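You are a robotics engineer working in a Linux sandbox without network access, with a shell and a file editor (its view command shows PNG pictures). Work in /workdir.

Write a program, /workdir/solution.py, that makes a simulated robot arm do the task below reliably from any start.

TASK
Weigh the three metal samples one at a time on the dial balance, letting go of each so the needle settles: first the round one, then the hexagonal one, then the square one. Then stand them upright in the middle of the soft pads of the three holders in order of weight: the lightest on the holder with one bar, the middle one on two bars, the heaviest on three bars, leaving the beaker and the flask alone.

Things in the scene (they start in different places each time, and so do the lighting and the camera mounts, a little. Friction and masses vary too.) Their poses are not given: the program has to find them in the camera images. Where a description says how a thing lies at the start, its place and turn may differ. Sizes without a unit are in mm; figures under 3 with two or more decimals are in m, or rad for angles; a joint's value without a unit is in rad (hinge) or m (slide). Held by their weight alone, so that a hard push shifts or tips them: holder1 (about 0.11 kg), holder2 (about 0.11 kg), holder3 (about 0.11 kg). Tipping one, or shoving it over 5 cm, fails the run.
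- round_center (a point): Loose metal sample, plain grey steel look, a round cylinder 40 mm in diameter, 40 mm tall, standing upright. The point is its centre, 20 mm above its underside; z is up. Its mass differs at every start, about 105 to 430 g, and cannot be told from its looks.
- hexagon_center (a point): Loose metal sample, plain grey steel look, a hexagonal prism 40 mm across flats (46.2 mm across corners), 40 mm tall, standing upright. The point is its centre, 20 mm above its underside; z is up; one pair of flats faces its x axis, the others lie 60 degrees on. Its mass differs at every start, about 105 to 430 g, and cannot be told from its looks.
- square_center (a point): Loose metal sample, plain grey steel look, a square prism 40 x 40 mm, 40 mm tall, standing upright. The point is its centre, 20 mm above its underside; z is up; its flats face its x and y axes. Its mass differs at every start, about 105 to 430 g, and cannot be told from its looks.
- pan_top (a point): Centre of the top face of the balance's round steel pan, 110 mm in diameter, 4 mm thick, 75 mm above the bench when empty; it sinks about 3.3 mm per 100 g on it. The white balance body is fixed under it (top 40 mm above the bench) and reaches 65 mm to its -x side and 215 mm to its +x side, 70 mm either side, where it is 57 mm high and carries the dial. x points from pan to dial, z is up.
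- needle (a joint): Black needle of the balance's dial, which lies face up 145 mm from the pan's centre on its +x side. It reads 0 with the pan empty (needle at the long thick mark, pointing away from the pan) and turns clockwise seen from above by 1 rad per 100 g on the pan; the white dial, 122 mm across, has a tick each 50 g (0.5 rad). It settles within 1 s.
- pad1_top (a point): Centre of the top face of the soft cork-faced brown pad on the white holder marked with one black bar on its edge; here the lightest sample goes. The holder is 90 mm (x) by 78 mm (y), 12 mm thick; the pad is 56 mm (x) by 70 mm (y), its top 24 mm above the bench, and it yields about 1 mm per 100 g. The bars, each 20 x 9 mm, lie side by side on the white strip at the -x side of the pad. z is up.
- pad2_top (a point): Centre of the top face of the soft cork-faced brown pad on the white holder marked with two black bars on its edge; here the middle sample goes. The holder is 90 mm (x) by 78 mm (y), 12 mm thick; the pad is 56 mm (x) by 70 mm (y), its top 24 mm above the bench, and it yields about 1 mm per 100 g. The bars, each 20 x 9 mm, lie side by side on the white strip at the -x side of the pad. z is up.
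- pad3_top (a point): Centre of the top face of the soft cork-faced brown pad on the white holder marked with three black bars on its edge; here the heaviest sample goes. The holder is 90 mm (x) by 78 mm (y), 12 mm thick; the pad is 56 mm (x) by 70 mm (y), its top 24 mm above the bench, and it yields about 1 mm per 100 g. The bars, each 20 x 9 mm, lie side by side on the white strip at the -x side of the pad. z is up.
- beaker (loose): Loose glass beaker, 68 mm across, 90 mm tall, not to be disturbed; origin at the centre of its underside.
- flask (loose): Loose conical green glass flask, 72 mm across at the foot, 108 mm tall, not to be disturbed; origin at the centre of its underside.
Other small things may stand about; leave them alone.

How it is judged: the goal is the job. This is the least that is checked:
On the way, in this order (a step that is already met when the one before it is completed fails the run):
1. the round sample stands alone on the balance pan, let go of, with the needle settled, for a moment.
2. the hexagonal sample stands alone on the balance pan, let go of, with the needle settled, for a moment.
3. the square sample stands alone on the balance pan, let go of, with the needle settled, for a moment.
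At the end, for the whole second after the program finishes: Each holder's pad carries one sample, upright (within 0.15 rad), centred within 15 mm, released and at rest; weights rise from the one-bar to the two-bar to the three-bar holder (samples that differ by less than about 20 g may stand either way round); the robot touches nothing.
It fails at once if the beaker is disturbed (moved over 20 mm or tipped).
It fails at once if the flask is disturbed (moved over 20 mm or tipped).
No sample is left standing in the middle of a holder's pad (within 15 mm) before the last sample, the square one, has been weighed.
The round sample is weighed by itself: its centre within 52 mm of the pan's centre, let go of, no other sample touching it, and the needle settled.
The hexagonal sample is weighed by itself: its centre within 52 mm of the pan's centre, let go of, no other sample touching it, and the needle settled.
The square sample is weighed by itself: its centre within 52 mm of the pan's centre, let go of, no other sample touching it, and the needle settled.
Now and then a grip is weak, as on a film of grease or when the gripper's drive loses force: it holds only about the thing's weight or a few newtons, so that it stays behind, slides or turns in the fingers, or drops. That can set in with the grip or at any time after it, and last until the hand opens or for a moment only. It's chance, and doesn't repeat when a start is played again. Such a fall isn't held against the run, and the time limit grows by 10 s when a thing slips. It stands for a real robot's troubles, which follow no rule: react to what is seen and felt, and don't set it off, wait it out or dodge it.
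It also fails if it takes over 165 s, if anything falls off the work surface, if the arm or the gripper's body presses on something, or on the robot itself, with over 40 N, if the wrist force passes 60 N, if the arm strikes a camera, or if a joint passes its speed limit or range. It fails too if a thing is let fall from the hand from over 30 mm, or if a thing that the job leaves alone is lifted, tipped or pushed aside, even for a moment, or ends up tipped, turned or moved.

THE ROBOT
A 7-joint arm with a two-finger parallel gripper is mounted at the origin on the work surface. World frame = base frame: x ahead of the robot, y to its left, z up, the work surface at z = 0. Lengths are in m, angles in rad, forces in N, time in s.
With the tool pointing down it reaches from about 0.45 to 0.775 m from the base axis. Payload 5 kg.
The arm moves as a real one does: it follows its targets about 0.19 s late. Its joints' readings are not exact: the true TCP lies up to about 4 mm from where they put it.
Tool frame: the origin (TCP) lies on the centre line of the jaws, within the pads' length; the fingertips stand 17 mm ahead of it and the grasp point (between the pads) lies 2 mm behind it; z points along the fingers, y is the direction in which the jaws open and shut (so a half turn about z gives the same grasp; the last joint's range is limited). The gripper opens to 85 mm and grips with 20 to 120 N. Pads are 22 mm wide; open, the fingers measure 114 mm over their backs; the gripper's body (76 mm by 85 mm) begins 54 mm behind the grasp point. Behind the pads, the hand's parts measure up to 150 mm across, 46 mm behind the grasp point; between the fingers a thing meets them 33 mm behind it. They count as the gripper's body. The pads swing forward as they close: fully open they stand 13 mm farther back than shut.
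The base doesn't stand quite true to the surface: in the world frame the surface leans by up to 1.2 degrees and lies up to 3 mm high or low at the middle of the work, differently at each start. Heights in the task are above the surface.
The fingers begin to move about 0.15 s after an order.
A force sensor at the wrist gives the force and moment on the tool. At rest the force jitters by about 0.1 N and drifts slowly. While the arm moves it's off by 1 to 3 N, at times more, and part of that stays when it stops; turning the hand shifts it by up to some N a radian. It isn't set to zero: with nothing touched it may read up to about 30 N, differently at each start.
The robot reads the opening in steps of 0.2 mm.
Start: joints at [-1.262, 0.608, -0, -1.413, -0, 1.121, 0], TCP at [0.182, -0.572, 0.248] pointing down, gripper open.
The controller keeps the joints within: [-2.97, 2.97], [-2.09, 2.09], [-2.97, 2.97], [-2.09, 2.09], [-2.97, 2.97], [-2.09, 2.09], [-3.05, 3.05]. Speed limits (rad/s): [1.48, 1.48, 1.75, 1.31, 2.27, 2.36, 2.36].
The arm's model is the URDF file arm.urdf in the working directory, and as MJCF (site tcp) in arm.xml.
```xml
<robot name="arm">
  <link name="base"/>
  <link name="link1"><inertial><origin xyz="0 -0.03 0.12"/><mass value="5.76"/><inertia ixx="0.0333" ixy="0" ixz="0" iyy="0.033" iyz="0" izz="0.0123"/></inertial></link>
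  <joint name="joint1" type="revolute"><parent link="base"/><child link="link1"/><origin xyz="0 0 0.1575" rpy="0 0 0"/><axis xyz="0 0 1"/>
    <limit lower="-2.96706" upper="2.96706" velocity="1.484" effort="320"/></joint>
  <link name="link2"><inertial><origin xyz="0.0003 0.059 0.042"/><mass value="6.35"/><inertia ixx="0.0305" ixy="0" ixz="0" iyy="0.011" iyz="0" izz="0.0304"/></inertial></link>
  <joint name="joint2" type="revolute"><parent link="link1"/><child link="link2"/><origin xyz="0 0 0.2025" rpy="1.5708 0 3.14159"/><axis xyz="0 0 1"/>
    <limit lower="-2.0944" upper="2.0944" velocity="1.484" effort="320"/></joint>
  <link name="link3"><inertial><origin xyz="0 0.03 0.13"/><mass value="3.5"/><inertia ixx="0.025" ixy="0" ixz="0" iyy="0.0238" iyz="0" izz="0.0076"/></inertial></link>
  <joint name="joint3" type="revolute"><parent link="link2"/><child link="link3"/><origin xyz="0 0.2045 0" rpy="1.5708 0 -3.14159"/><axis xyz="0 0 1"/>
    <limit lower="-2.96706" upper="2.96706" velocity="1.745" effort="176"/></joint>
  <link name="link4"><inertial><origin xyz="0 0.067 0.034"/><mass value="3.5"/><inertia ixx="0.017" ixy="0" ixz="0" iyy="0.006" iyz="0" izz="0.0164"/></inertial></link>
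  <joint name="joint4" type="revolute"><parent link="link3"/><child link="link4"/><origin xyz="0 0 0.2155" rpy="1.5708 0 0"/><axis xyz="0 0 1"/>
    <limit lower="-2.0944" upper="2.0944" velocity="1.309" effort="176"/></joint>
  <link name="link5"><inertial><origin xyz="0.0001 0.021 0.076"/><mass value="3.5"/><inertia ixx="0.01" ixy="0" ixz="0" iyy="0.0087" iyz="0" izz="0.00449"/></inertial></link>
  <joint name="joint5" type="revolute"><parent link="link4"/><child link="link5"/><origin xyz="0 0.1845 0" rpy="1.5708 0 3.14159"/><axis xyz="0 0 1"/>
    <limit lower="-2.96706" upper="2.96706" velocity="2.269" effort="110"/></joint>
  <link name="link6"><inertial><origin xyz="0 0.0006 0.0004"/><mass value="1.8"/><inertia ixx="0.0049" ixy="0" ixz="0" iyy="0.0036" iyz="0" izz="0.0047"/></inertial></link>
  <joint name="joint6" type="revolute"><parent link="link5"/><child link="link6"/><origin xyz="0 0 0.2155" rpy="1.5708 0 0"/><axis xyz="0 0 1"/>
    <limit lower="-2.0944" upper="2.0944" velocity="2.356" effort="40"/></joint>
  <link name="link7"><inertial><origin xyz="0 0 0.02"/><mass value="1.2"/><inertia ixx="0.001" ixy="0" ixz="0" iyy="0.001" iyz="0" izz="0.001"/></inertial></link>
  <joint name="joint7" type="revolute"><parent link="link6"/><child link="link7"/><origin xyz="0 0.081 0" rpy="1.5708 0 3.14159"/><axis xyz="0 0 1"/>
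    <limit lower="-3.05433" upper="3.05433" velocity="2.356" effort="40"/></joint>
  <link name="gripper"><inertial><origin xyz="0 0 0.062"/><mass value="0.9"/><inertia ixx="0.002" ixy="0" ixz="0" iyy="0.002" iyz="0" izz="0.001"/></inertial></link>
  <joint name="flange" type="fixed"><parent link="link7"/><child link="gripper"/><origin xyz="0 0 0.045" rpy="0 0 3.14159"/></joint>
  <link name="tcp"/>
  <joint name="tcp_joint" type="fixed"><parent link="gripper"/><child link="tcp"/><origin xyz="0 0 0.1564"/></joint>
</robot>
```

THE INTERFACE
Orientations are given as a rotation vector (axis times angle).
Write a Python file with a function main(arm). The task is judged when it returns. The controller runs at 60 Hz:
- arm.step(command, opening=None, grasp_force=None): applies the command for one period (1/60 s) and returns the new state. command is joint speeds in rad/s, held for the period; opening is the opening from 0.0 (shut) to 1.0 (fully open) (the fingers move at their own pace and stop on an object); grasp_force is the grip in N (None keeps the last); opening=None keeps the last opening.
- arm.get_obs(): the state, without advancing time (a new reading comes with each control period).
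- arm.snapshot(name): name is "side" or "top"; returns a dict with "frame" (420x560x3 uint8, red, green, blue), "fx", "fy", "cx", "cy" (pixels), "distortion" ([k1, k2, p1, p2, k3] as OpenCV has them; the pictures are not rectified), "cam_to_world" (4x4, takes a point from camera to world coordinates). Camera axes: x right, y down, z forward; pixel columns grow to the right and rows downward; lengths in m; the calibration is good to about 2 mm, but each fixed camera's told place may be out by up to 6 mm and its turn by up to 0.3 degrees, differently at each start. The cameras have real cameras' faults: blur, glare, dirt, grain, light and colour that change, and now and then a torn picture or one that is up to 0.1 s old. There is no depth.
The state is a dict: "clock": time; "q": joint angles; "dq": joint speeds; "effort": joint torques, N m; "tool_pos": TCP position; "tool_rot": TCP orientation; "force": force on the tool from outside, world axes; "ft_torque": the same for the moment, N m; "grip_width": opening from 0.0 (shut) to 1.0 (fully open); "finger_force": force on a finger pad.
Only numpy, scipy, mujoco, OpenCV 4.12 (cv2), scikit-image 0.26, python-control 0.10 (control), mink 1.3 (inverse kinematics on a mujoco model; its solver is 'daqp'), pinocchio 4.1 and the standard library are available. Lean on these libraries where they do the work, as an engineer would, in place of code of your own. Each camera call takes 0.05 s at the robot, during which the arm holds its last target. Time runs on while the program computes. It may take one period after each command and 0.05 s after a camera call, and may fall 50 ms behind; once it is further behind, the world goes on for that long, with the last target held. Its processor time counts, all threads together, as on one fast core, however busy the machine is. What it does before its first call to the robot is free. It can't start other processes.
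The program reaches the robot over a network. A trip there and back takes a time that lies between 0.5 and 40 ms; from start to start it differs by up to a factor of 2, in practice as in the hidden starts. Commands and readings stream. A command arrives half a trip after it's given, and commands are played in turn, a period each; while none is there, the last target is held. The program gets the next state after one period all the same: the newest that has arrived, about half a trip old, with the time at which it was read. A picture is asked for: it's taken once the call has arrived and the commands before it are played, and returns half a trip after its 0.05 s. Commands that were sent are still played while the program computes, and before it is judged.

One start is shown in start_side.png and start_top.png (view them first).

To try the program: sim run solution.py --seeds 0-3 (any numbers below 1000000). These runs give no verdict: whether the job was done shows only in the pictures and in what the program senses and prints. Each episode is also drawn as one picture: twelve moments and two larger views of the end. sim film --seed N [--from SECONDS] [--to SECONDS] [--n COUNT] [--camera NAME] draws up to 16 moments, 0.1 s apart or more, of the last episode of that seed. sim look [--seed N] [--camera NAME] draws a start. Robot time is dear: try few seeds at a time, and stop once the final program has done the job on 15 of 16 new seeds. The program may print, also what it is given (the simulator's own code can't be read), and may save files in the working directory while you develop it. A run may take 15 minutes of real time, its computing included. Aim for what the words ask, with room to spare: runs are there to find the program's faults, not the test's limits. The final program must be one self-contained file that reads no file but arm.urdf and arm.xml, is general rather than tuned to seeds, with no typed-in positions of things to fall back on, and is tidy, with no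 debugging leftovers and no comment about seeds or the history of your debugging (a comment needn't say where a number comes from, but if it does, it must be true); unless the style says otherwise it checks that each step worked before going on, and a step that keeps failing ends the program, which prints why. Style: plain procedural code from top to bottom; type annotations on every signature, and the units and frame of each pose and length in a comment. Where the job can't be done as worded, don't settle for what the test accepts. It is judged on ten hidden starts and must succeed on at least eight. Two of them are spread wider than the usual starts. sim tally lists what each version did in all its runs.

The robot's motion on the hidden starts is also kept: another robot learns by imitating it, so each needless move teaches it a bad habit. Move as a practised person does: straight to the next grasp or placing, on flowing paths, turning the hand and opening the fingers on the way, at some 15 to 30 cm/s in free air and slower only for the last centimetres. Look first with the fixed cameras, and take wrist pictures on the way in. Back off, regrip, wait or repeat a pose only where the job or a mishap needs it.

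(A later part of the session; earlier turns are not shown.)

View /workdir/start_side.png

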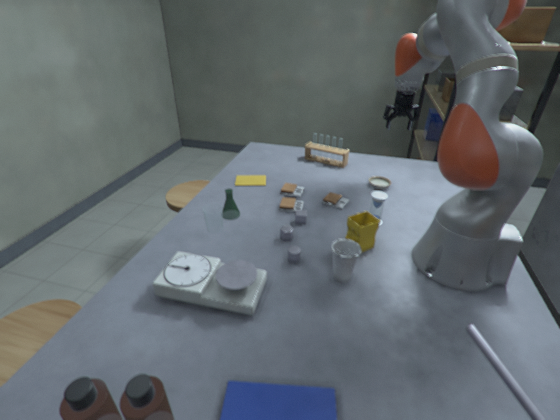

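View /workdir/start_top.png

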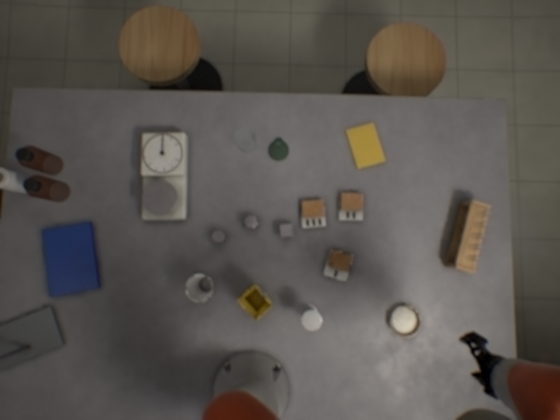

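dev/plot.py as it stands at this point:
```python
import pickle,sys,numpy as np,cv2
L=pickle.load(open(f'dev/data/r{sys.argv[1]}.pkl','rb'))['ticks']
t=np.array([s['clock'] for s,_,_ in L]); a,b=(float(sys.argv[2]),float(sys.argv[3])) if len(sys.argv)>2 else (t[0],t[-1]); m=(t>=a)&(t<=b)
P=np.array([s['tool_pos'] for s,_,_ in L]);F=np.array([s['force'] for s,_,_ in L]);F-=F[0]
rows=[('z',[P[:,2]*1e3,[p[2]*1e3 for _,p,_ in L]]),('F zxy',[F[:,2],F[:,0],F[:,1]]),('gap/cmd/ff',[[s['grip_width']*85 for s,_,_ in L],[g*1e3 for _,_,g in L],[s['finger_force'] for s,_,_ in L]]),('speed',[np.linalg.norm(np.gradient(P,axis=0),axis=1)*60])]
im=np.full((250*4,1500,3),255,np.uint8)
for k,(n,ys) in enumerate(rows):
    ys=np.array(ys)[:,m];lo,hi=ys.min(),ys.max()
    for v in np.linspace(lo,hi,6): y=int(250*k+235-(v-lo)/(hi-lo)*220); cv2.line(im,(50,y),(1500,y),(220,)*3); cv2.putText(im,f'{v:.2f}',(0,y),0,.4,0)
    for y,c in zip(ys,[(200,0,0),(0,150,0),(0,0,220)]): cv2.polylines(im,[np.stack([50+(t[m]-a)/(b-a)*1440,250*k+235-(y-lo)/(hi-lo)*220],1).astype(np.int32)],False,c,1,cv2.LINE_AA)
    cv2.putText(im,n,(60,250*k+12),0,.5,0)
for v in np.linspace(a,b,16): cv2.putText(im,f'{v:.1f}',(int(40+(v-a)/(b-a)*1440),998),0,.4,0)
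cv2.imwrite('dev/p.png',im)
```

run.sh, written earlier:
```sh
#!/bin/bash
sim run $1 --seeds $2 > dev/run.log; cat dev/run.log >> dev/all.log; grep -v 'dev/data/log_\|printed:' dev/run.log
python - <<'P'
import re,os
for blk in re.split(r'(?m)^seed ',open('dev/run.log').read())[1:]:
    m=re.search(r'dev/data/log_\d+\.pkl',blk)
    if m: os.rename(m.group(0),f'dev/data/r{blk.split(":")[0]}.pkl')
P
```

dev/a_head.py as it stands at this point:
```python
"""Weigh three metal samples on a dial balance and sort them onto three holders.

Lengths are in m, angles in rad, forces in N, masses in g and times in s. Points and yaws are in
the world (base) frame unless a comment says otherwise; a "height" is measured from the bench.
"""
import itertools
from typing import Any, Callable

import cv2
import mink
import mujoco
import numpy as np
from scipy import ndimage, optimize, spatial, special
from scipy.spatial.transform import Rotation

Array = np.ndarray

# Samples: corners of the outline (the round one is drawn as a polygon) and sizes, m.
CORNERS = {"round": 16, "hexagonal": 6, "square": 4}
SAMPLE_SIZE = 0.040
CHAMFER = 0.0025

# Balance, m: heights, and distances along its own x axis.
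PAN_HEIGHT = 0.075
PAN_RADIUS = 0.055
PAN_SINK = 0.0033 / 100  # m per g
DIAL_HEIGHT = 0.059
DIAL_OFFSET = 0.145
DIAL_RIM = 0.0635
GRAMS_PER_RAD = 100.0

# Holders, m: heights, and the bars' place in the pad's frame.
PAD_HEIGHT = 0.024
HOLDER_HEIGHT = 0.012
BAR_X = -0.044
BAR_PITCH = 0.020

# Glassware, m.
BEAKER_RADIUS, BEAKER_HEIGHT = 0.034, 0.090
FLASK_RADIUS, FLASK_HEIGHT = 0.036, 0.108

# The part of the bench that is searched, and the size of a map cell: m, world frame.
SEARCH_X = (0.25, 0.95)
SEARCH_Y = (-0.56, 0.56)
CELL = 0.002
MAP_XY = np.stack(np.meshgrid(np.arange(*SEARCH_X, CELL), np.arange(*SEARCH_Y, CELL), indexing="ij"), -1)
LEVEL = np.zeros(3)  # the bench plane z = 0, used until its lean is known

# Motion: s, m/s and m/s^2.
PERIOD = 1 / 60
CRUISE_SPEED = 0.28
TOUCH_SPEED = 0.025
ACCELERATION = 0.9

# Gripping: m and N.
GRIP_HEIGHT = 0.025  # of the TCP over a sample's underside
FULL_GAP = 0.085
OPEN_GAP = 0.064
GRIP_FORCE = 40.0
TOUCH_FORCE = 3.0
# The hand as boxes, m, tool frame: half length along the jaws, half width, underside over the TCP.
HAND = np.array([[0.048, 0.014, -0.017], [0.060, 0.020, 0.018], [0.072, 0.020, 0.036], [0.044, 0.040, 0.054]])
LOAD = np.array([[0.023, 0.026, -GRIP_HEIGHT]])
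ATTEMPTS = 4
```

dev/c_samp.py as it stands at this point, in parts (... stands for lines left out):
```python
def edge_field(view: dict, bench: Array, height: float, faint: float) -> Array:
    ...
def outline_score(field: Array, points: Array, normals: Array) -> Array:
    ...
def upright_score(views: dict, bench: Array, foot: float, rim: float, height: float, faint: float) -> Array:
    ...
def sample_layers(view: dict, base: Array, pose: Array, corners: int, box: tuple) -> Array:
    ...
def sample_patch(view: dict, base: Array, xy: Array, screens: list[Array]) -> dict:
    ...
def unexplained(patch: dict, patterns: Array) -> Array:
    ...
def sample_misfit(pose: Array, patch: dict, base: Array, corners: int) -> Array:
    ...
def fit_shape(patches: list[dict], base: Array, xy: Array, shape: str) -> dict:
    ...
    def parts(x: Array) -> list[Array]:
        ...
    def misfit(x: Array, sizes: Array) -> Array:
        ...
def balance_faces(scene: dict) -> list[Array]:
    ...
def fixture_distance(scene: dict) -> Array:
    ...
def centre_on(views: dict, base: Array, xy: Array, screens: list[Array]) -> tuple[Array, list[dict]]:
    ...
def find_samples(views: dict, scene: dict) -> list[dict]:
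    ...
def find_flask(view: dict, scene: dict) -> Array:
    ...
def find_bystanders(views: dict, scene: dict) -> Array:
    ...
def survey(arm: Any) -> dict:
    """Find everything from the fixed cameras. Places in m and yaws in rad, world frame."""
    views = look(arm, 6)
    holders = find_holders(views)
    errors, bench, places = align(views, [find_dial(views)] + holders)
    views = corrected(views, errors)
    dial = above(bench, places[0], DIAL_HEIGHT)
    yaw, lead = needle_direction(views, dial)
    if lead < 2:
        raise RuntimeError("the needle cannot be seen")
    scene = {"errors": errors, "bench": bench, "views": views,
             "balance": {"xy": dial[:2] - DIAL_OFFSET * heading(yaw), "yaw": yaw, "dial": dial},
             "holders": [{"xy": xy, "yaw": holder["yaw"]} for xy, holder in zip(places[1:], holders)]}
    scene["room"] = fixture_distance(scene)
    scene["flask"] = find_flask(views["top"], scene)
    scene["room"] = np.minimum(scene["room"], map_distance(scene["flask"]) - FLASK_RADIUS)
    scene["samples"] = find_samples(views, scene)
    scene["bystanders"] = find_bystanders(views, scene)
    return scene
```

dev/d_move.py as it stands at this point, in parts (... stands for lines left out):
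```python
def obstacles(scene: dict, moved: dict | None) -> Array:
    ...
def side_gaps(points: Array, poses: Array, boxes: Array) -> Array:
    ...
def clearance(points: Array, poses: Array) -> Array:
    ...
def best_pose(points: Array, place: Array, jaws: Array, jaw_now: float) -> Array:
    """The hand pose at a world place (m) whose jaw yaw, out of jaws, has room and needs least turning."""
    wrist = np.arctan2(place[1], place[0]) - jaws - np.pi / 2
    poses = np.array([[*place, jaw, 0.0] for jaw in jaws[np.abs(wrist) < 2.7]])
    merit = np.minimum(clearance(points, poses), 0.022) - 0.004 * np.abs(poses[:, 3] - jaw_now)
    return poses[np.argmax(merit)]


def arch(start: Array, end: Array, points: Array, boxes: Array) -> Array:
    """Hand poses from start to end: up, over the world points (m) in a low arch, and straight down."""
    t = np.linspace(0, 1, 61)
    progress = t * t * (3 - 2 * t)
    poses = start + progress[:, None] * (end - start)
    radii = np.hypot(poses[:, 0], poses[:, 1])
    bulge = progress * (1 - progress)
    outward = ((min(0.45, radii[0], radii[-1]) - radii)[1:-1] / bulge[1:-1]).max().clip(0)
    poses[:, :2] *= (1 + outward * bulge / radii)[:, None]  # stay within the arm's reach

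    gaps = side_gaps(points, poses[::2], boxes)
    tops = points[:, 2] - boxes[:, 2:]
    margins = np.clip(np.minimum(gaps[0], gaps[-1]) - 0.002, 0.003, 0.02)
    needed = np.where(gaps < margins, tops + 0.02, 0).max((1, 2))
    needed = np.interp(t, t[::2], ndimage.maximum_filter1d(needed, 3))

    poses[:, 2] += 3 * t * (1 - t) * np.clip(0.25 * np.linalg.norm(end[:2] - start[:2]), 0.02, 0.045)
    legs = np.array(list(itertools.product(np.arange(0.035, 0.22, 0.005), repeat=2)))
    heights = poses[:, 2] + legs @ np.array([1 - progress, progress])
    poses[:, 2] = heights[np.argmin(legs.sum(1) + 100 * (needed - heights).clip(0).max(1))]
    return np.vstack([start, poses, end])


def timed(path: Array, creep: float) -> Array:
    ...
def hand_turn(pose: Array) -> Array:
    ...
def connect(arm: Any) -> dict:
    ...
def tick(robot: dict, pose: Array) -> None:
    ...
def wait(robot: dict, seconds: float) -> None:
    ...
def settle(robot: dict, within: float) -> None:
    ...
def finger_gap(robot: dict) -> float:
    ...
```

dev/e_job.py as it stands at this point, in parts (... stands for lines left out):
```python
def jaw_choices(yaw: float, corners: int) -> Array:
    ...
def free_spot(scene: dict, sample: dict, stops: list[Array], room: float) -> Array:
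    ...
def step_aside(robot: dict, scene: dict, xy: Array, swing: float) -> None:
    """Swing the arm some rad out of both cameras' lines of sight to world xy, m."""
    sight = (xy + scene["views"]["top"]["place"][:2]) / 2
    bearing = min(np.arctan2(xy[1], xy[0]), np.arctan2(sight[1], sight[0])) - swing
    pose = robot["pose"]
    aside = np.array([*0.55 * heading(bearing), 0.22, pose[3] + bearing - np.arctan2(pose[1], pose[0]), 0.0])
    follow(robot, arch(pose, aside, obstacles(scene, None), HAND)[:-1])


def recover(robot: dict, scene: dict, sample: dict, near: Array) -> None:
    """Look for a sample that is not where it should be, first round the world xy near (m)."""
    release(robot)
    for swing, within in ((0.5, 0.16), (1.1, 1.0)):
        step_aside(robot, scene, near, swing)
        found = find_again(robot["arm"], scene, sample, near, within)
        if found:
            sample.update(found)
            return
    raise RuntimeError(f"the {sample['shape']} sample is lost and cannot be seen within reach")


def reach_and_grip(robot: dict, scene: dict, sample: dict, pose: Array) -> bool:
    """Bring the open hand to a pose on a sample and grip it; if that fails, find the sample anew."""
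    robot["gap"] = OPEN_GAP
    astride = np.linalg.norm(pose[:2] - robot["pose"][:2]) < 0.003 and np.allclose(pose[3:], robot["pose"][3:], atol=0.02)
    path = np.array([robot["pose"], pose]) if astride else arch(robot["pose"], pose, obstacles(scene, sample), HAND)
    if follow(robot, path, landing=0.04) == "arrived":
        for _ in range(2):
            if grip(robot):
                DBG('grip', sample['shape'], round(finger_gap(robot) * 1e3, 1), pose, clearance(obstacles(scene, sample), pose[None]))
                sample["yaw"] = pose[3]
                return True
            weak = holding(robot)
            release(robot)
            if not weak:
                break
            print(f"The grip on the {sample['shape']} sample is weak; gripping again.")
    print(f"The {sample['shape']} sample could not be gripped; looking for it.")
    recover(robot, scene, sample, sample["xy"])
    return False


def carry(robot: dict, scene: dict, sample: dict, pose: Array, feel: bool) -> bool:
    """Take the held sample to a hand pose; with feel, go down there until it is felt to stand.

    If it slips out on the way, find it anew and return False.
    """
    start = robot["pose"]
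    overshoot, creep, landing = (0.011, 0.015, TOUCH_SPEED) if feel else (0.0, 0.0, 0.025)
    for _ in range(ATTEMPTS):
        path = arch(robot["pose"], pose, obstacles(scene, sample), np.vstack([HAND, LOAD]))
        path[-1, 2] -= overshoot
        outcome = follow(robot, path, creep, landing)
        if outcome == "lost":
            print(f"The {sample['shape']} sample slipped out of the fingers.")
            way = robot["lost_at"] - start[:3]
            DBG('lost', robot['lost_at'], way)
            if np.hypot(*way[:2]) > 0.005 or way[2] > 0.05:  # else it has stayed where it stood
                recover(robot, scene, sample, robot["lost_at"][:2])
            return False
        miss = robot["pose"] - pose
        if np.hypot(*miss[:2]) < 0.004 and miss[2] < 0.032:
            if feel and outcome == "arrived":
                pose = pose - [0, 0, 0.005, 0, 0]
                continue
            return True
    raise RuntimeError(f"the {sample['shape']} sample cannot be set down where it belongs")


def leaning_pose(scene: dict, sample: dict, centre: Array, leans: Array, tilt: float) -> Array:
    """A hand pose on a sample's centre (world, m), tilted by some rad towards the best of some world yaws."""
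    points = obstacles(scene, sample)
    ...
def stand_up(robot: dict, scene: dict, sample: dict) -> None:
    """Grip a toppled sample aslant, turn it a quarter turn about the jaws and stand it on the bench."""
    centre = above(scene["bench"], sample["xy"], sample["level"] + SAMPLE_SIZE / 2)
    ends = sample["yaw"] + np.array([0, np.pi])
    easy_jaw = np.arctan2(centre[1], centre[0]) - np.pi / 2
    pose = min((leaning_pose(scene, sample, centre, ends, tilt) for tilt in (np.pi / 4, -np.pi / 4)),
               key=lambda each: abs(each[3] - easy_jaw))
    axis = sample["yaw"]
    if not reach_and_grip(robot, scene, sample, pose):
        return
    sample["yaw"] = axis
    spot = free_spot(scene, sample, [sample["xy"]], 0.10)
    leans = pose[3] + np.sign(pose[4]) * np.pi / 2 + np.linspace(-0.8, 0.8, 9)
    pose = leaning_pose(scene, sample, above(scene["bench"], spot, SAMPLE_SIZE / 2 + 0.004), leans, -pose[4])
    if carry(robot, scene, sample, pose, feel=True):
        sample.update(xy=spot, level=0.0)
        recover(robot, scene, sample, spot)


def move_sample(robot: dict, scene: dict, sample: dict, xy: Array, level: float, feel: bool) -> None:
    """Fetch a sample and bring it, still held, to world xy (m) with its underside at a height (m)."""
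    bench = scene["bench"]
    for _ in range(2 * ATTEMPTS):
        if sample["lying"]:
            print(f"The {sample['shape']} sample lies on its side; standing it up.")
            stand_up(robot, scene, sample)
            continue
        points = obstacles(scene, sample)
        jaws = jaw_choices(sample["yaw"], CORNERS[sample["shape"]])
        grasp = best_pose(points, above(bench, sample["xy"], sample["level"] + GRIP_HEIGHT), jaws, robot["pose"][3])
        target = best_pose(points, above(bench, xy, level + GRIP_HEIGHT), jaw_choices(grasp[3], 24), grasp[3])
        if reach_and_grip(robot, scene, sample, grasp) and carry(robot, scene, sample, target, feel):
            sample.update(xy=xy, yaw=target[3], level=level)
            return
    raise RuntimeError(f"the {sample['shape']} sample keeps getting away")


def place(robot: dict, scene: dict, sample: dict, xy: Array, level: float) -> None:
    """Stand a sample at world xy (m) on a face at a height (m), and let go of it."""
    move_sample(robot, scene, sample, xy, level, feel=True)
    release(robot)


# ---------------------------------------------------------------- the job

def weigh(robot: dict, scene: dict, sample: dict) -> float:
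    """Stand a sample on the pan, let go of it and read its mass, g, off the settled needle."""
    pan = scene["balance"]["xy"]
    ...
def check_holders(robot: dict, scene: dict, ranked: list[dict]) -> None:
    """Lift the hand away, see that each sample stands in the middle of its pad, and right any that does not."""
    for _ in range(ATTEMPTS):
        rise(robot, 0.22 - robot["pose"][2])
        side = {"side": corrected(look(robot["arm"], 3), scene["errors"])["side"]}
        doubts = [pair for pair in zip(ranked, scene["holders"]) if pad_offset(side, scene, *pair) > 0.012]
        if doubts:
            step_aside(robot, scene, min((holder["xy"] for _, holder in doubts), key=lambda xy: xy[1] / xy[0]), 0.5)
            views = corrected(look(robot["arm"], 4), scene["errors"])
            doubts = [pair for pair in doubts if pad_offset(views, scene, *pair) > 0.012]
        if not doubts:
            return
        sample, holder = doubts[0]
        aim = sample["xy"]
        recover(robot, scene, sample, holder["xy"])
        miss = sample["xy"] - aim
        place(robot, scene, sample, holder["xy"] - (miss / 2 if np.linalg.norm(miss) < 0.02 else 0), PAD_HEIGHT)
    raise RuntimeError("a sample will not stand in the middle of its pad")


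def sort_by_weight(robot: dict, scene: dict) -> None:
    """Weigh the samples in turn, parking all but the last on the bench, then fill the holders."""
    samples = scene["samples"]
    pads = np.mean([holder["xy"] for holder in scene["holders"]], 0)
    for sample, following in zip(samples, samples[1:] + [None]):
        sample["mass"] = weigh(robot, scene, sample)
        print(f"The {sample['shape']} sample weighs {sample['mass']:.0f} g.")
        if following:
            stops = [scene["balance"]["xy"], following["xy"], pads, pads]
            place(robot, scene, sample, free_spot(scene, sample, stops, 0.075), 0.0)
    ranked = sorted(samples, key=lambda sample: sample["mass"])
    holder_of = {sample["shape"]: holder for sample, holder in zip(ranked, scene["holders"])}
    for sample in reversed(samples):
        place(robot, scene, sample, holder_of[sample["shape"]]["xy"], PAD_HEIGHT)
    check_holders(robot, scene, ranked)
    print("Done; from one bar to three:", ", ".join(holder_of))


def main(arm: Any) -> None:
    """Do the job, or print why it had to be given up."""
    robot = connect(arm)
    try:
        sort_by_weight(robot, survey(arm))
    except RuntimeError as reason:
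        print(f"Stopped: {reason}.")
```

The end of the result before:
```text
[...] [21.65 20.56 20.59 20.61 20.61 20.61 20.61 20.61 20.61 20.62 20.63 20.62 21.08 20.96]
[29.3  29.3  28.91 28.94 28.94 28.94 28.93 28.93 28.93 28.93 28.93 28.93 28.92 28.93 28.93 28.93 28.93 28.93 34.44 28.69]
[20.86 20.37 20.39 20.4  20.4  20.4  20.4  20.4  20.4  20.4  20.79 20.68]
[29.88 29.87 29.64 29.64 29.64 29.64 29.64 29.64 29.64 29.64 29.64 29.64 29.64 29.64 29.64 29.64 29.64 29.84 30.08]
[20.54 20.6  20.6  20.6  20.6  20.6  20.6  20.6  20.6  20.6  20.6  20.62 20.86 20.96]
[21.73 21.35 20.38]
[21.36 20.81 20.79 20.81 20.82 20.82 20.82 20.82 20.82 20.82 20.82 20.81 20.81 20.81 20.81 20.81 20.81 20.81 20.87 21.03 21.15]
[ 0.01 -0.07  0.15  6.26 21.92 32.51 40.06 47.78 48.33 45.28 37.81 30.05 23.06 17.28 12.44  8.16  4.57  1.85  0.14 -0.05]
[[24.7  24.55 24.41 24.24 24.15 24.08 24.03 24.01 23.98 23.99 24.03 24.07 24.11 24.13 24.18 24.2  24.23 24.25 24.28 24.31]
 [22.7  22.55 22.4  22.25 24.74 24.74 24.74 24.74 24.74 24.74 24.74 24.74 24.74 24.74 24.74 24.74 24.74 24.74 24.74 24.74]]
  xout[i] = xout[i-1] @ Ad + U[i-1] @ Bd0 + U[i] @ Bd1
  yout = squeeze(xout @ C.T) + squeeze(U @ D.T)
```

```bash
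cd /workdir; cat > dev/exp.py <<'E'


def main(arm):
    robot = connect(arm); scene = survey(arm); b=scene['bench']; s=scene['samples'][2]
    g=best_pose(obstacles(scene,s),above(b,s['xy'],GRIP_HEIGHT),jaw_choices(s['yaw'],4),robot['pose'][3])
    reach_and_grip(robot,scene,s,g); rise(robot,.002); wait(robot,.3); g0=finger_gap(robot)
    for d in (-8,-4,-2,-1.5,-1,-.75,-.5,-.25,0,.25,.5,.75,1):
        robot['gap']=g0+d/1e3; wait(robot,.3); print(d,round(finger_gap(robot)*1e3,2),round(robot['states'][-1]['finger_force'],1))
    release(robot); wait(robot,.2); f0=robot['states'][-1]['force'][2]; grip(robot); o=[]
    for k in range(110):
        tick(robot,robot['pose']-[0,0,.00003,0,0]); st=robot['states'][-1]; o.append((round(st['force'][2]-f0),round(st['finger_force'])))
        if o[-1][0]>45: break
    print(o[::4]); robot['pose']=robot['pose']+[0,0,.002,0,0]; release(robot)
E
cat dev/[a-e]_*.py dev/exp.py dev/dbg.py > dev/try.py; dev/run.sh dev/try.py 4-5
```

```text
seed 4: ran (15.02 s, 2.12 s of it while the program computed)
  peaks (forces smoothed over 0.04 s; joint_speed as a share of its limit): {'wrist_N': 51.12, 'joint_speed': 0.39}
    3.0 samples [[2.17, 2.01, 1.7], [1.82, 2.07, 1.61], [1.28, 1.25, 1.5], [1.09, 1.12, 1.11]] [0 1 2]
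    7.4 grip square 39.6 [ 0.484  0.026  0.025 -2.4    0.   ] [0.058]
    -8 39.64 20.4
    -4 39.64 20.4
    -2 39.64 20.5
    -1.5 39.64 20.5
    -1 39.64 20.5
    -0.75 39.64 20.5
    -0.5 39.64 20.5
    -0.25 39.64 20.5
    0 39.64 11.7
    0.25 39.94 0.5
    0.5 40.09 0.0
    0.75 40.39 0.0
    1 40.7 0.0
    [(5, 20), (5, 20), (6, 20), (9, 21), (14, 21), (19, 22), (25, 22), (31, 23), (37, 24), (43, 25)]
seed 5: ran (15.42 s, 1.88 s of it while the program computed)
  peaks (forces smoothed over 0.04 s; joint_speed as a share of its limit): {'wrist_N': 49.76, 'joint_speed': 0.39}
    2.8 samples [[2.35, 2.53, 1.99], [1.91, 1.89, 2.29], [2.08, 2.03, 1.75]] [2 0 1]
    7.7 grip square 39.6 [ 0.52   0.138  0.027 -1.672  0.   ] [0.044]
    -8 39.64 20.3
    -4 39.64 20.3
    -2 39.64 20.3
    -1.5 39.64 20.3
    -1 39.64 20.3
    -0.75 39.64 20.3
    -0.5 39.64 20.3
    -0.25 39.64 20.3
    0 39.64 16.7
    0.25 39.94 8.1
    0.5 40.09 2.1
    0.75 40.39 0.0
    1 40.7 0.0
    [(6, 20), (6, 20), (7, 20), (9, 20), (13, 21), (17, 22), (21, 22), (25, 23), (30, 24), (33, 24), (37, 25), (41, 25), (46, 26)]
seed 4 drawn, picture: /workdir/pics/film_30_4.png
seed 5 drawn, picture: /workdir/pics/film_30_5.png
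2 run
```

```bash
cd /workdir; python - <<'E'
exec(open('dev/ed.py').read())
f='dev/a_head.py'
rep(f,'TOUCH_SPEED = 0.009','TOUCH_SPEED = 0.012')
rep(f,'TOUCH_FORCE = 3.0\n','EASED_FORCE = 10.0  # grip while setting down, so that an early touch slides instead of jamming\nEASING_HEIGHT = 0.028\nTOUCH_FORCE = 3.0\n')
rep(f,'DIAL_HEIGHT = 0.060','DIAL_HEIGHT = 0.059\nHUB_RISE = 0.002  # of the hub over the needle')
f='dev/b_vis.py'
rep(f,"as this view sees it in the plane of the dial's centre.","at the needle's height, as this view sees it.")
rep(f,'/ 1000, dial[2])','/ 1000, dial[2] + HUB_RISE)'); rep(f,'weights.ravel() + 1e-9)','weights.ravel() + 1e-9) - [0, 0, HUB_RISE]')
f='dev/c_samp.py'
rep(f,'"lying": lying, "gain"','"lying": lying, "felt": False, "gain"')
rep(f,'"views": views,','"views": views, "jaws": [], "offsets": [],')
f='dev/d_move.py'
rep(f,'def arch(start: Array, end: Array, points: Array, boxes: Array)','def arch(start: Array, end: Array, points: Array, loaded: bool)')
rep(f,'    gaps = side_gaps(points, poses[::2], boxes)','    boxes = np.vstack([HAND, LOAD]) if loaded else HAND\n    gaps = side_gaps(points, poses[::2], boxes)')
rep(f,'''    poses[:, 2] += 3 * t * (1 - t) * np.clip(0.25 * np.linalg.norm(end[:2] - start[:2]), 0.02, 0.045)
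    legs = np.array(list(itertools.product(np.arange(0.035, 0.22, 0.005), repeat=2)))
''','''    low_start, low_end = start[2] < FREE_HEIGHT - 0.05, end[2] < FREE_HEIGHT - 0.05
    curve = min(0.35 * np.linalg.norm(end[:2] - start[:2]), 0.045)
    poses[:, 2] += 3 * t * (1 - t) * curve * ((1 - t) * low_start + t * low_end)
    legs = np.array(list(itertools.product(np.arange(0, 0.2, 0.005), repeat=2))) + [0.035 * loaded, 0.035 * low_end]
''')
rep('dev/a_head.py','ACCELERATION = 0.9\n','ACCELERATION = 0.9\nFREE_HEIGHT = 0.22  # m, world z of the TCP at which the hand is clear of everything\n')
rep(f,'''def timed(path: Array, creep: float, landing: float) -> Array:
    """One hand pose per period along a path of poses; the last creep metres go at landing m/s."""''','''def timed(path: Array, landing: list[tuple[float, float]]) -> Array:
    """One hand pose per period along a path of poses; landing: (m left, m/s) pairs that limit the speed."""''')
rep(f,'(landing + 5 * (lengths[-1] - creep - stations).clip(0)) ** 2','np.interp(lengths[-1] - stations, *zip(*landing)) ** 2')
setfn(f,'follow','''
def ease_grip(robot: dict) -> None:
    """Steer the finger gap for one period towards the eased grip force."""
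    if robot["gap"] == 0:
        robot["gap"] = finger_gap(robot) - 0.0001
    robot["gap"] += 6e-5 * PERIOD * (robot["states"][-1]["finger_force"] - EASED_FORCE)


def dropped(robot: dict) -> bool:
    """Whether the fingers have lost the sample that they held."""
    unloaded = all(state["finger_force"] < 0.2 for state in robot["states"][-8:])
    return finger_gap(robot) < HELD_GAP[0] or (unloaded and robot["gap"] > 0)


def follow(robot: dict, path: Array, landing: list[tuple[float, float]], load_to: Array | None = None) -> str:
    """Move along hand poses; the outcome is "arrived", "touched" or "lost".

    landing: as for timed; load_to: with a sample in hand, the world place, m, of the TCP when it stands.
    """
    poses = timed(path, landing)
    first_gap = finger_gap(robot)
    for k, pose in enumerate(poses):
        tick(robot, pose)
        place = np.array(robot["states"][-1]["tool_pos"])
        if load_to is not None and dropped(robot):
            robot["lost_at"], robot["gap"] = place, OPEN_GAP
            for index in k + np.cumsum(np.linspace(1, 0, 15)):  # brake along the path
                tick(robot, np.array([np.interp(index, np.arange(len(poses)), column) for column in poses.T]))
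            return "lost"
        lowering = load_to is not None and pose[2] < poses[max(k - 1, 0), 2]
        setting_down = lowering and np.linalg.norm(pose[:3] - load_to) < EASING_HEIGHT
        if setting_down:
            # Fingers that have crept together hold a sample that has slid far down: ease before it touches.
            for _ in range(45 if robot["gap"] == 0 and finger_gap(robot) < first_gap - 0.00025 else 0):
                ease_grip(robot)
                tick(robot, pose)
            ease_grip(robot)
        push = force_change(robot)
        limit = TOUCH_FORCE if setting_down and place[2] < load_to[2] + 0.012 else BUMP_FORCE
        if (k > 30 or setting_down) and (push[2] > limit or np.hypot(*push[:2]) > 1.5 * BUMP_FORCE):
            DBG('touch', push, 'over', None if load_to is None else round((place[2] - load_to[2]) * 1e3, 1))
            robot["pose"] = np.append(place + [0, 0, 0.0005], pose[3:])
            wait(robot, 0.1)
            return "touched"
    settle(robot, 0.002)
    return "arrived"
''')
setfn(f,'rise','')
f='dev/e_job.py'
rep(f,'0.22, pose[3]','FREE_HEIGHT, pose[3]')
rep(f,'obstacles(scene, None), HAND)[:-1])','obstacles(scene, None), loaded=False), [(0.0, CRUISE_SPEED)])')
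rep(f,'''        rise(robot, 0.22 - robot["pose"][2])
''','''        lifted = np.array([*robot["pose"][:2], FREE_HEIGHT, *robot["pose"][3:]])
        follow(robot, np.array([robot["pose"], lifted]), [(0.0, CRUISE_SPEED)])
''')
setfn(f,'free_spot','''
def free_spot(scene: dict, sample: dict, near: Array, room: float) -> Array:
    """The world xy, m, closest to near that is within easy reach and has some metres of bare bench round it."""
    spots = near + np.mgrid[-25:26, -25:26].reshape(2, -1).T * 0.01
    spots = spots[np.abs(np.linalg.norm(spots, axis=1) - 0.58) < 0.14]
    points = obstacles(scene, sample)
    gaps = (spatial.distance.cdist(spots, points[:, :2]) - 0.03 * (points[:, 2] > 0.052)).min(1)
    return spots[np.argmin(np.linalg.norm(spots - near, axis=1) + 50 * (room - gaps).clip(0))]


def note_first_contact(robot: dict, scene: dict) -> None:
    """Note how far along the jaws, m, the sample just gripped stood from where the cameras put it."""
    closing = robot["states"][-22:]
    jaw = heading(robot["pose"][3])
    pushes = np.array([state["force"][:2] for state in closing]) @ jaw
    pushes -= np.median(pushes[:8])
    first = np.argmax([state["finger_force"] > 0.05 for state in closing])
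    offset = (closing[first]["grip_width"] * FULL_GAP - finger_gap(robot)) / 2
    scene["jaws"].append(jaw)
    scene["offsets"].append(np.clip(offset * np.sign(pushes[first]), -0.01, 0.01))
    DBG('felt', jaw, round(scene['offsets'][-1] * 1e3, 1), round(pushes[first], 1))


def felt_correction(scene: dict, jaw: float) -> Array:
    """World xy shift, m, from a seen place to where the hand must go to centre a sample on it.

    Only the part along the jaws counts: across them the sample sits off-centre by the same error.
    """
    jaws = np.reshape(scene["jaws"], (-1, 2))
    shift = np.linalg.solve(jaws.T @ jaws + 0.25 * np.eye(2), jaws.T @ scene["offsets"])
    return heading(jaw) * (shift @ heading(jaw))
''')
setfn(f,'recover','''
def recover(robot: dict, scene: dict, sample: dict, near: Array) -> None:
    """Look for a sample that has got away, first round the world xy near (m), and for any it may have hit."""
    release(robot)
    for swing, within in ((0.5, 0.16), (1.1, 1.0)):
        step_aside(robot, scene, near, swing)
        found = find_again(robot["arm"], scene, sample, near, within)
        if found:
            sample.update(found)
            for other in scene["samples"]:
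                if other is not sample and np.linalg.norm(other["xy"] - [near, sample["xy"]], axis=1).min() < 0.065:
                    other.update(find_again(robot["arm"], scene, other, other["xy"], 0.06) or {})
            return
    raise RuntimeError(f"the {sample['shape']} sample is lost and cannot be seen within reach")
''')
setfn(f,'reach_and_grip','''
def reach_and_grip(robot: dict, scene: dict, sample: dict, pose: Array) -> bool:
    """Bring the open hand to a pose on a sample and grip it; if that fails, find the sample anew."""
    points = obstacles(scene, sample)
    if np.allclose(pose, robot["pose"], atol=0.02):
        path = np.array([robot["pose"], pose])
    else:
        path = arch(robot["pose"], pose, points, loaded=False)
        # Open so far that the fingers have as much room inside as outside.
        robot["gap"] = float(np.clip((SAMPLE_SIZE + OPEN_GAP) / 2 + clearance(points, pose[None])[0], 0.060, 0.076))
    if follow(robot, path, [(0.0, 0.04), (0.05, CRUISE_SPEED)]) == "arrived":
        for _ in range(2):
            if grip(robot):
                DBG('grip', sample['shape'], round(finger_gap(robot) * 1e3, 1), pose, clearance(points, pose[None]))
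                if not sample["felt"]:
                    note_first_contact(robot, scene)
                sample["felt"] = True
                return True
            weak = holding(robot)
            release(robot)
            if not weak:
                break
            print(f"The grip on the {sample['shape']} sample is weak; gripping again.")
    print(f"The {sample['shape']} sample could not be gripped; looking for it.")
    recover(robot, scene, sample, sample["xy"])
    return False
''')
setfn(f,'carry','''
def carry(robot: dict, scene: dict, sample: dict, pose: Array, feel: bool) -> bool:
    """Take the held sample to a hand pose; with feel, go on down until it is felt to stand.

    If it slips out on the way, find it anew and return False.
    """
    start = robot["pose"]
    beyond = 0.018 if feel else 0.0  # m
    landing = [(beyond + 0.002, TOUCH_SPEED), (beyond + EASING_HEIGHT, 0.045), (beyond + 0.06, CRUISE_SPEED)]
    for _ in range(2):
        path = arch(robot["pose"], pose, obstacles(scene, sample), loaded=True)
        path[-1, 2] -= beyond
        outcome = follow(robot, path, landing, load_to=pose[:3])
        if outcome == "lost":
            print(f"The {sample['shape']} sample slipped out of the fingers.")
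            way = robot["lost_at"] - start[:3]
            DBG('lost', robot['lost_at'], way)
            if sample["lying"] or np.hypot(*way[:2]) > 0.004 or way[2] > 0.045:  # else it never left its place
                recover(robot, scene, sample, robot["lost_at"][:2])
            return False
        miss = robot["pose"] - pose
        if np.hypot(*miss[:2]) < 0.004 and miss[2] < 0.032 and (outcome == "touched" or not feel):
            return True
    raise RuntimeError(f"the {sample['shape']} sample cannot be set down where it belongs")
''')
rep(f,'''    axis = sample["yaw"]
''',''); rep(f,'''    sample["yaw"] = axis
''',''); rep(f,'[sample["xy"]], 0.10)','sample["xy"], 0.10)')
setfn(f,'move_sample','''
def move_sample(robot: dict, scene: dict, sample: dict, xy: Array, level: float, feel: bool) -> None:
    """Fetch a sample and set it down, not yet let go of, at world xy (m) with its underside at a height (m)."""
    bench = scene["bench"]
    for _ in range(2 * ATTEMPTS):
        if sample["lying"]:
            print(f"The {sample['shape']} sample lies on its side; standing it up.")
            stand_up(robot, scene, sample)
            continue
        if np.linalg.norm(sample["xy"] - xy) < 0.007 and abs(sample["level"] - level) < 0.01:
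            return  # it has slipped into place
        points = obstacles(scene, sample)
        astride = np.linalg.norm(sample["xy"] - robot["pose"][:2]) < 0.005 and sample["felt"]
        jaws = robot["pose"][3:4] if astride else jaw_choices(sample["yaw"], CORNERS[sample["shape"]])
        grasp = best_pose(points, above(bench, sample["xy"], sample["level"] + GRIP_HEIGHT), jaws, robot["pose"][3])
        if not reach_and_grip(robot, scene, sample, grasp):
            continue
        target = best_pose(points, above(bench, xy, level + GRIP_HEIGHT), jaw_choices(grasp[3], 24), grasp[3])
        target[:2] += felt_correction(scene, target[3])
        if carry(robot, scene, sample, target, feel):
            sample.update(xy=target[:2], yaw=target[3], level=level)
            return
    raise RuntimeError(f"the {sample['shape']} sample keeps getting away")
''')
setfn(f,'place','''
def put_back(robot: dict, scene: dict, sample: dict, start: Array) -> None:
    """Stand a sample on the bench at its start (world xy, m), or as near to it as leaves room to work."""
    move_sample(robot, scene, sample, free_spot(scene, sample, start, 0.07), 0.0005, feel=False)
    release(robot)


def put_on_pad(robot: dict, scene: dict, sample: dict, holder: dict) -> None:
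    """Stand a sample in the middle of a holder's pad and let go of it."""
    move_sample(robot, scene, sample, holder["xy"], PAD_HEIGHT, feel=True)
    release(robot)
''')
rep(f,'''        aim = sample["xy"]
''',''); rep(f,'''        miss = sample["xy"] - aim
        place(robot, scene, sample, holder["xy"] - (miss / 2 if np.linalg.norm(miss) < 0.02 else 0), PAD_HEIGHT)''','        put_on_pad(robot, scene, sample, holder)')
setfn(f,'sort_by_weight','''
def sort_by_weight(robot: dict, scene: dict) -> None:
    """Weigh the samples in turn, putting back all but the last, then fill the holders."""
    samples = scene["samples"]
    for sample, start in zip(samples, scene["starts"]):
        sample["mass"] = weigh(robot, scene, sample)
        print(f"The {sample['shape']} sample weighs {sample['mass']:.0f} g.")
        if sample is not samples[-1]:
            put_back(robot, scene, sample, start)
    ranked = sorted(samples, key=lambda sample: sample["mass"])
    holder_of = {sample["shape"]: holder for sample, holder in zip(ranked, scene["holders"])}
    for sample in reversed(samples):
        put_on_pad(robot, scene, sample, holder_of[sample["shape"]])
    check_holders(robot, scene, ranked)
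    print("Done; from one bar to three:", ", ".join(holder_of))
''')
rep('dev/d_move.py','''    poses = np.array([[*place, jaw, 0.0] for jaw in jaws[np.abs(wrist) < 2.7]])
    merit = np.minimum(clearance(points, poses), 0.022) - 0.004 * np.abs(poses[:, 3] - jaw_now)''','''    poses = np.array([[*place, jaw, 0.0] for jaw in jaws])
    merit = np.minimum(clearance(points, poses), 0.022) - 0.004 * np.abs(jaws - jaw_now) - (np.abs(wrist) > 2.7)''')
E
cat dev/[a-e]_*.py dev/dbg.py dev/truth.py > dev/try.py; dev/run.sh dev/try.py 4-7; python dev/plot.py 4 3 30
```

View /workdir/dev/p.png

```text
seed 4: ran (60.8 s, 3.09 s of it while the program computed)
  peaks (forces smoothed over 0.04 s; joint_speed as a share of its limit): {'wrist_N': 6.46, 'joint_speed': 0.67}
    3.3 samples [[2.15, 1.99, 1.73], [1.81, 2.06, 1.6], [1.26, 1.23, 1.48], [1.11, 1.16, 1.13]] [0 1 2]
    8.0 grip round 39.3 [ 0.603  0.147  0.023 -3.148  0.   ] [0.032]
    8.0 felt [-1.     0.006] -1.4 -1.7
    12.6 read 167 [319. 319.]
    The round sample weighs 319 g.
    13.4 grip round 39.2 [ 0.597  0.297  0.087 -3.148  0.   ] [0.008]
    19.4 grip hexagonal 39.6 [ 0.707 -0.064  0.023 -2.137  0.   ] [0.037]
    19.4 felt [-0.536 -0.844] -1.3 -6.8
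    22.5 touch [-0.293 -0.315  3.006] over 6.6
    24.5 read 229 [258. 261.]
    The hexagonal sample weighs 261 g.
    25.4 grip hexagonal 39.5 [ 0.596  0.298  0.091 -2.137  0.   ] [0.007]
    28.3 touch [ 0.215 -0.335  3.724] over 11.8
    31.3 grip square 39.6 [ 0.484  0.025  0.025 -2.399  0.   ] [0.058]
    31.3 felt [-0.737 -0.676] -2.6 -3.3
    36.5 read 175 [177. 177.]
    The square sample weighs 177 g.
    37.1 grip square 39.5 [ 0.597  0.298  0.092 -2.399  0.   ] [0.008]
    40.6 touch [0.613 1.283 4.029] over 11.4
    44.2 grip hexagonal 39.6 [ 0.678 -0.063  0.024 -2.137  0.   ] [0.046]
    47.0 touch [-0.497  0.104  3.055] over -2.0
    50.5 grip round 39.3 [ 0.594  0.127  0.024 -1.97   0.   ] [0.03]
    53.6 touch [-0.515  0.409  3.105] over 2.5
    55.9 pad square ['side'] -0.21 [ 2.7 -6.3] 0.19
    56.0 pad hexagonal ['side'] -0.19 [1.7 3.4] 0.35
    56.0 pad round ['side'] -0.26 [-3.   4.2] 0.19
    59.0 pad square ['top', 'side'] -0.14 [ 1.3 -1.9] 0.49
    59.2 pad hexagonal ['top', 'side'] -0.22 [-0.5  3.5] 0.73
    59.4 pad round ['top', 'side'] -0.13 [-3.9  5.2] 0.77
    Done; from one bar to three: square, hexagonal, round
seed 5: ran (69.31 s, 3.67 s of it while the program computed)
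  peaks (forces smoothed over 0.04 s; joint_speed as a share of its limit): {'wrist_N': 9.75, 'joint_speed': 0.69}
    2.9 samples [[2.38, 2.55, 2.0], [1.92, 1.92, 2.3], [2.08, 2.03, 1.74]] [2 0 1]
    7.0 grip round 39.2 [ 0.53   0.002  0.026 -2.873  0.   ] [0.074]
    7.0 felt [-0.964 -0.265] -0.2 -7.1
    9.7 touch [-0.142 -0.866  3.032] over 9.9
    11.7 read 157 [358. 360.]
    The round sample weighs 360 g.
    12.7 grip round 39.2 [ 0.588  0.317  0.093 -2.873  0.   ] [0.008]
    18.9 grip hexagonal 39.6 [ 0.438  0.13   0.028 -1.968  0.   ] [0.027]
    18.9 felt [-0.387 -0.922] 3.8 5.2
    23.8 read 178 [208. 208.]
    The hexagonal sample weighs 208 g.
    24.4 grip hexagonal 39.5 [ 0.587  0.315  0.099 -1.968  0.   ] [0.006]
    29.8 grip square 39.6 [ 0.52   0.138  0.028 -1.669  0.   ] [0.051]
    29.8 felt [-0.099 -0.995] 0.0 7.0
    The square sample slipped out of the fingers.
    30.7 lost [0.521 0.142 0.066] [0.002 0.004 0.038]
    35.2 again [(array([0.52 , 0.138]), 0.0, False, 0.32, 1.0), (array([0.518, 0.145]), 0.0, False, 0.23, 1.17)]
    38.1 grip square 39.6 [ 0.518  0.145  0.028 -1.686  0.   ] [0.046]
    38.1 felt [-0.115 -0.993] 3.8 0.1
    42.8 read 180 [155. 155.]
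    The square sample weighs 155 g.
    43.3 grip square 39.6 [ 0.587  0.315  0.101 -1.686  0.   ] [0.009]
    48.2 touch [-0.89   0.703  3.145] over -4.8
    52.2 grip hexagonal 39.8 [ 0.427  0.128  0.028 -1.968  0.   ] [0.089]
    55.6 touch [-0.403  0.415  3.105] over -2.8
    58.5 grip round 39.3 [ 0.53   0.002  0.026 -2.087  0.   ] [0.089]
    61.8 touch [-1.196  0.461  3.045] over -2.8
    64.1 pad square ['side'] -0.22 [-0.6  2.1] 1.02
    64.2 pad hexagonal ['side'] 0.04 [ 0.7 -1.2] 1.01
    64.3 pad round ['side'] -0.08 [-2.   6.3] 0.78
    67.6 pad square ['top', 'side'] -0.22 [-3.   3.3] 1.2
    67.7 pad hexagonal ['top', 'side'] 0.06 [1.8 0.3] 0.89
    67.9 pad round ['top', 'side'] -0.02 [-0.8  1.1] 0.91
    Done; from one bar to three: square, hexagonal, round
seed 6: ran (59.79 s, 2.82 s of it while the program computed)
  peaks (forces smoothed over 0.04 s; joint_speed as a share of its limit): {'wrist_N': 7.68, 'joint_speed': 0.64}
    2.6 samples [[2.29, 2.18, 1.89], [1.51, 1.55, 1.43], [1.44, 1.47, 1.84]] [0 1 2]
    7.0 grip round 39.3 [ 0.569  0.06   0.025 -2.724  0.   ] [0.039]
    7.0 felt [-0.914 -0.405] 0.2 0.1
    11.8 read 187 [195. 195.]
    The round sample weighs 195 g.
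    12.4 grip round 39.2 [ 0.569  0.288  0.094 -2.724  0.   ] [0.009]
    17.8 grip hexagonal 39.6 [ 0.474  0.106  0.025 -3.152  0.   ] [0.018]
    17.8 felt [-1.     0.011] 9.3 1.2
    20.2 touch [-0.472 -0.199  3.151] over 9.9
    22.2 read 176 [386. 387.]
    The hexagonal sample weighs 387 g.
    23.2 grip hexagonal 39.5 [ 0.564  0.288  0.088 -3.152  0.   ] [0.004]
    25.7 touch [-0.246 -0.128  4.139] over 11.7
    28.4 grip square 39.6 [ 0.44   0.171  0.025 -3.166  0.   ] [0.029]
    28.4 felt [-1.     0.025] 3.8 0.4
    33.1 read 127 [223. 223.]
    The square sample weighs 223 g.
    33.9 grip square 39.5 [ 0.564  0.289  0.091 -3.428  0.   ] [0.004]
    37.0 touch [-0.057  0.426  3.338] over 8.9
    40.4 grip hexagonal 39.6 [ 0.474  0.075  0.026 -2.367  0.   ] [0.036]
    43.6 touch [0.174 1.042 4.47 ] over 11.9
    47.4 grip round 39.3 [ 0.568  0.06   0.026 -2.332  0.   ] [0.053]
    50.9 touch [-0.502  0.13   3.083] over -2.6
    53.2 pad round ['side'] 0.18 [-8.3  0. ] 0.34
    53.4 pad square ['side'] -0.0 [-6.4 15.7] 0.47
    53.5 pad hexagonal ['side'] 0.2 [-3.   3.9] 0.37
    55.6 pad square ['top', 'side'] 0.02 [-6.4  4.2] 0.71
    58.1 pad round ['top', 'side'] 0.21 [ 1.1 -0.9] 0.71
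    58.2 pad square ['top', 'side'] 0.04 [-6.   3.6] 0.73
    58.4 pad hexagonal ['top', 'side'] 0.2 [-0.2  0.6] 0.64
    Done; from one bar to three: round, square, hexagonal
seed 7: ran (60.8 s, 2.62 s of it while the program computed)
  peaks (forces smoothed over 0.04 s; joint_speed as a share of its limit): {'wrist_N': 9.0, 'joint_speed': 0.56}
    2.9 samples [[2.52, 2.33, 2.02], [2.29, 2.47, 2.02], [1.68, 1.64, 2.03], [1.42, 1.42, 1.25]] [0 1 2]
    7.0 grip round 39.3 [ 0.511  0.04   0.027 -2.836  0.   ] [0.026]
    7.0 felt [-0.954 -0.3  ] 0.2 2.1
    12.0 read 223 [109. 108.]
    The round sample weighs 108 g.
    12.8 grip round 39.2 [ 0.575  0.319  0.103 -2.836  0.   ] [0.129]
    18.4 grip hexagonal 39.8 [ 0.615 -0.     0.026 -2.801  0.   ] [0.032]
    18.4 felt [-0.943 -0.334] 3.7 3.0
    23.6 read 203 [372. 372.]
    The hexagonal sample weighs 372 g.
    24.4 grip hexagonal 39.6 [ 0.573  0.319  0.093 -2.801  0.   ] [0.006]
    27.3 touch [-1.825 -0.728 10.431] over 24.7
    30.2 grip square 39.8 [ 0.502  0.155  0.028 -3.393  0.   ] [0.051]
    30.2 felt [-0.969  0.249] 2.5 0.1
    34.8 read 209 [159. 158.]
    The square sample weighs 158 g.
    35.4 grip square 39.6 [ 0.573  0.32   0.101 -3.393  0.   ] [0.046]
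    39.9 touch [-0.437  0.285  3.021] over -4.9
    43.1 grip hexagonal 39.6 [ 0.613 -0.001  0.027 -3.848  0.   ] [0.024]
    46.9 touch [-0.479  1.015  3.176] over -4.0
    50.6 grip round 39.2 [ 0.511  0.04   0.027 -4.015  0.   ] [0.085]
    54.1 touch [-0.25   0.796  3.046] over -4.2
    56.3 pad round ['side'] -0.08 [-1.   0.4] 0.71
    56.4 pad square ['side'] -0.09 [-0.4  1.5] 0.38
    56.5 pad hexagonal ['side'] -0.13 [-1.3  7. ] 0.61
    59.0 pad round ['top', 'side'] -0.09 [ 0.4 -0.5] 0.89
    59.2 pad square ['top', 'side'] -0.09 [-4.   3.8] 0.76
    59.4 pad hexagonal ['top', 'side'] -0.14 [-0.5 -0. ] 0.85
    Done; from one bar to three: round, square, hexagonal
seed 4 drawn, picture: /workdir/pics/film_34_4.png
seed 5 drawn, picture: /workdir/pics/film_34_5.png
seed 6 drawn, picture: /workdir/pics/film_34_6.png
seed 7 drawn, picture: /workdir/pics/film_34_7.png
4 run
```

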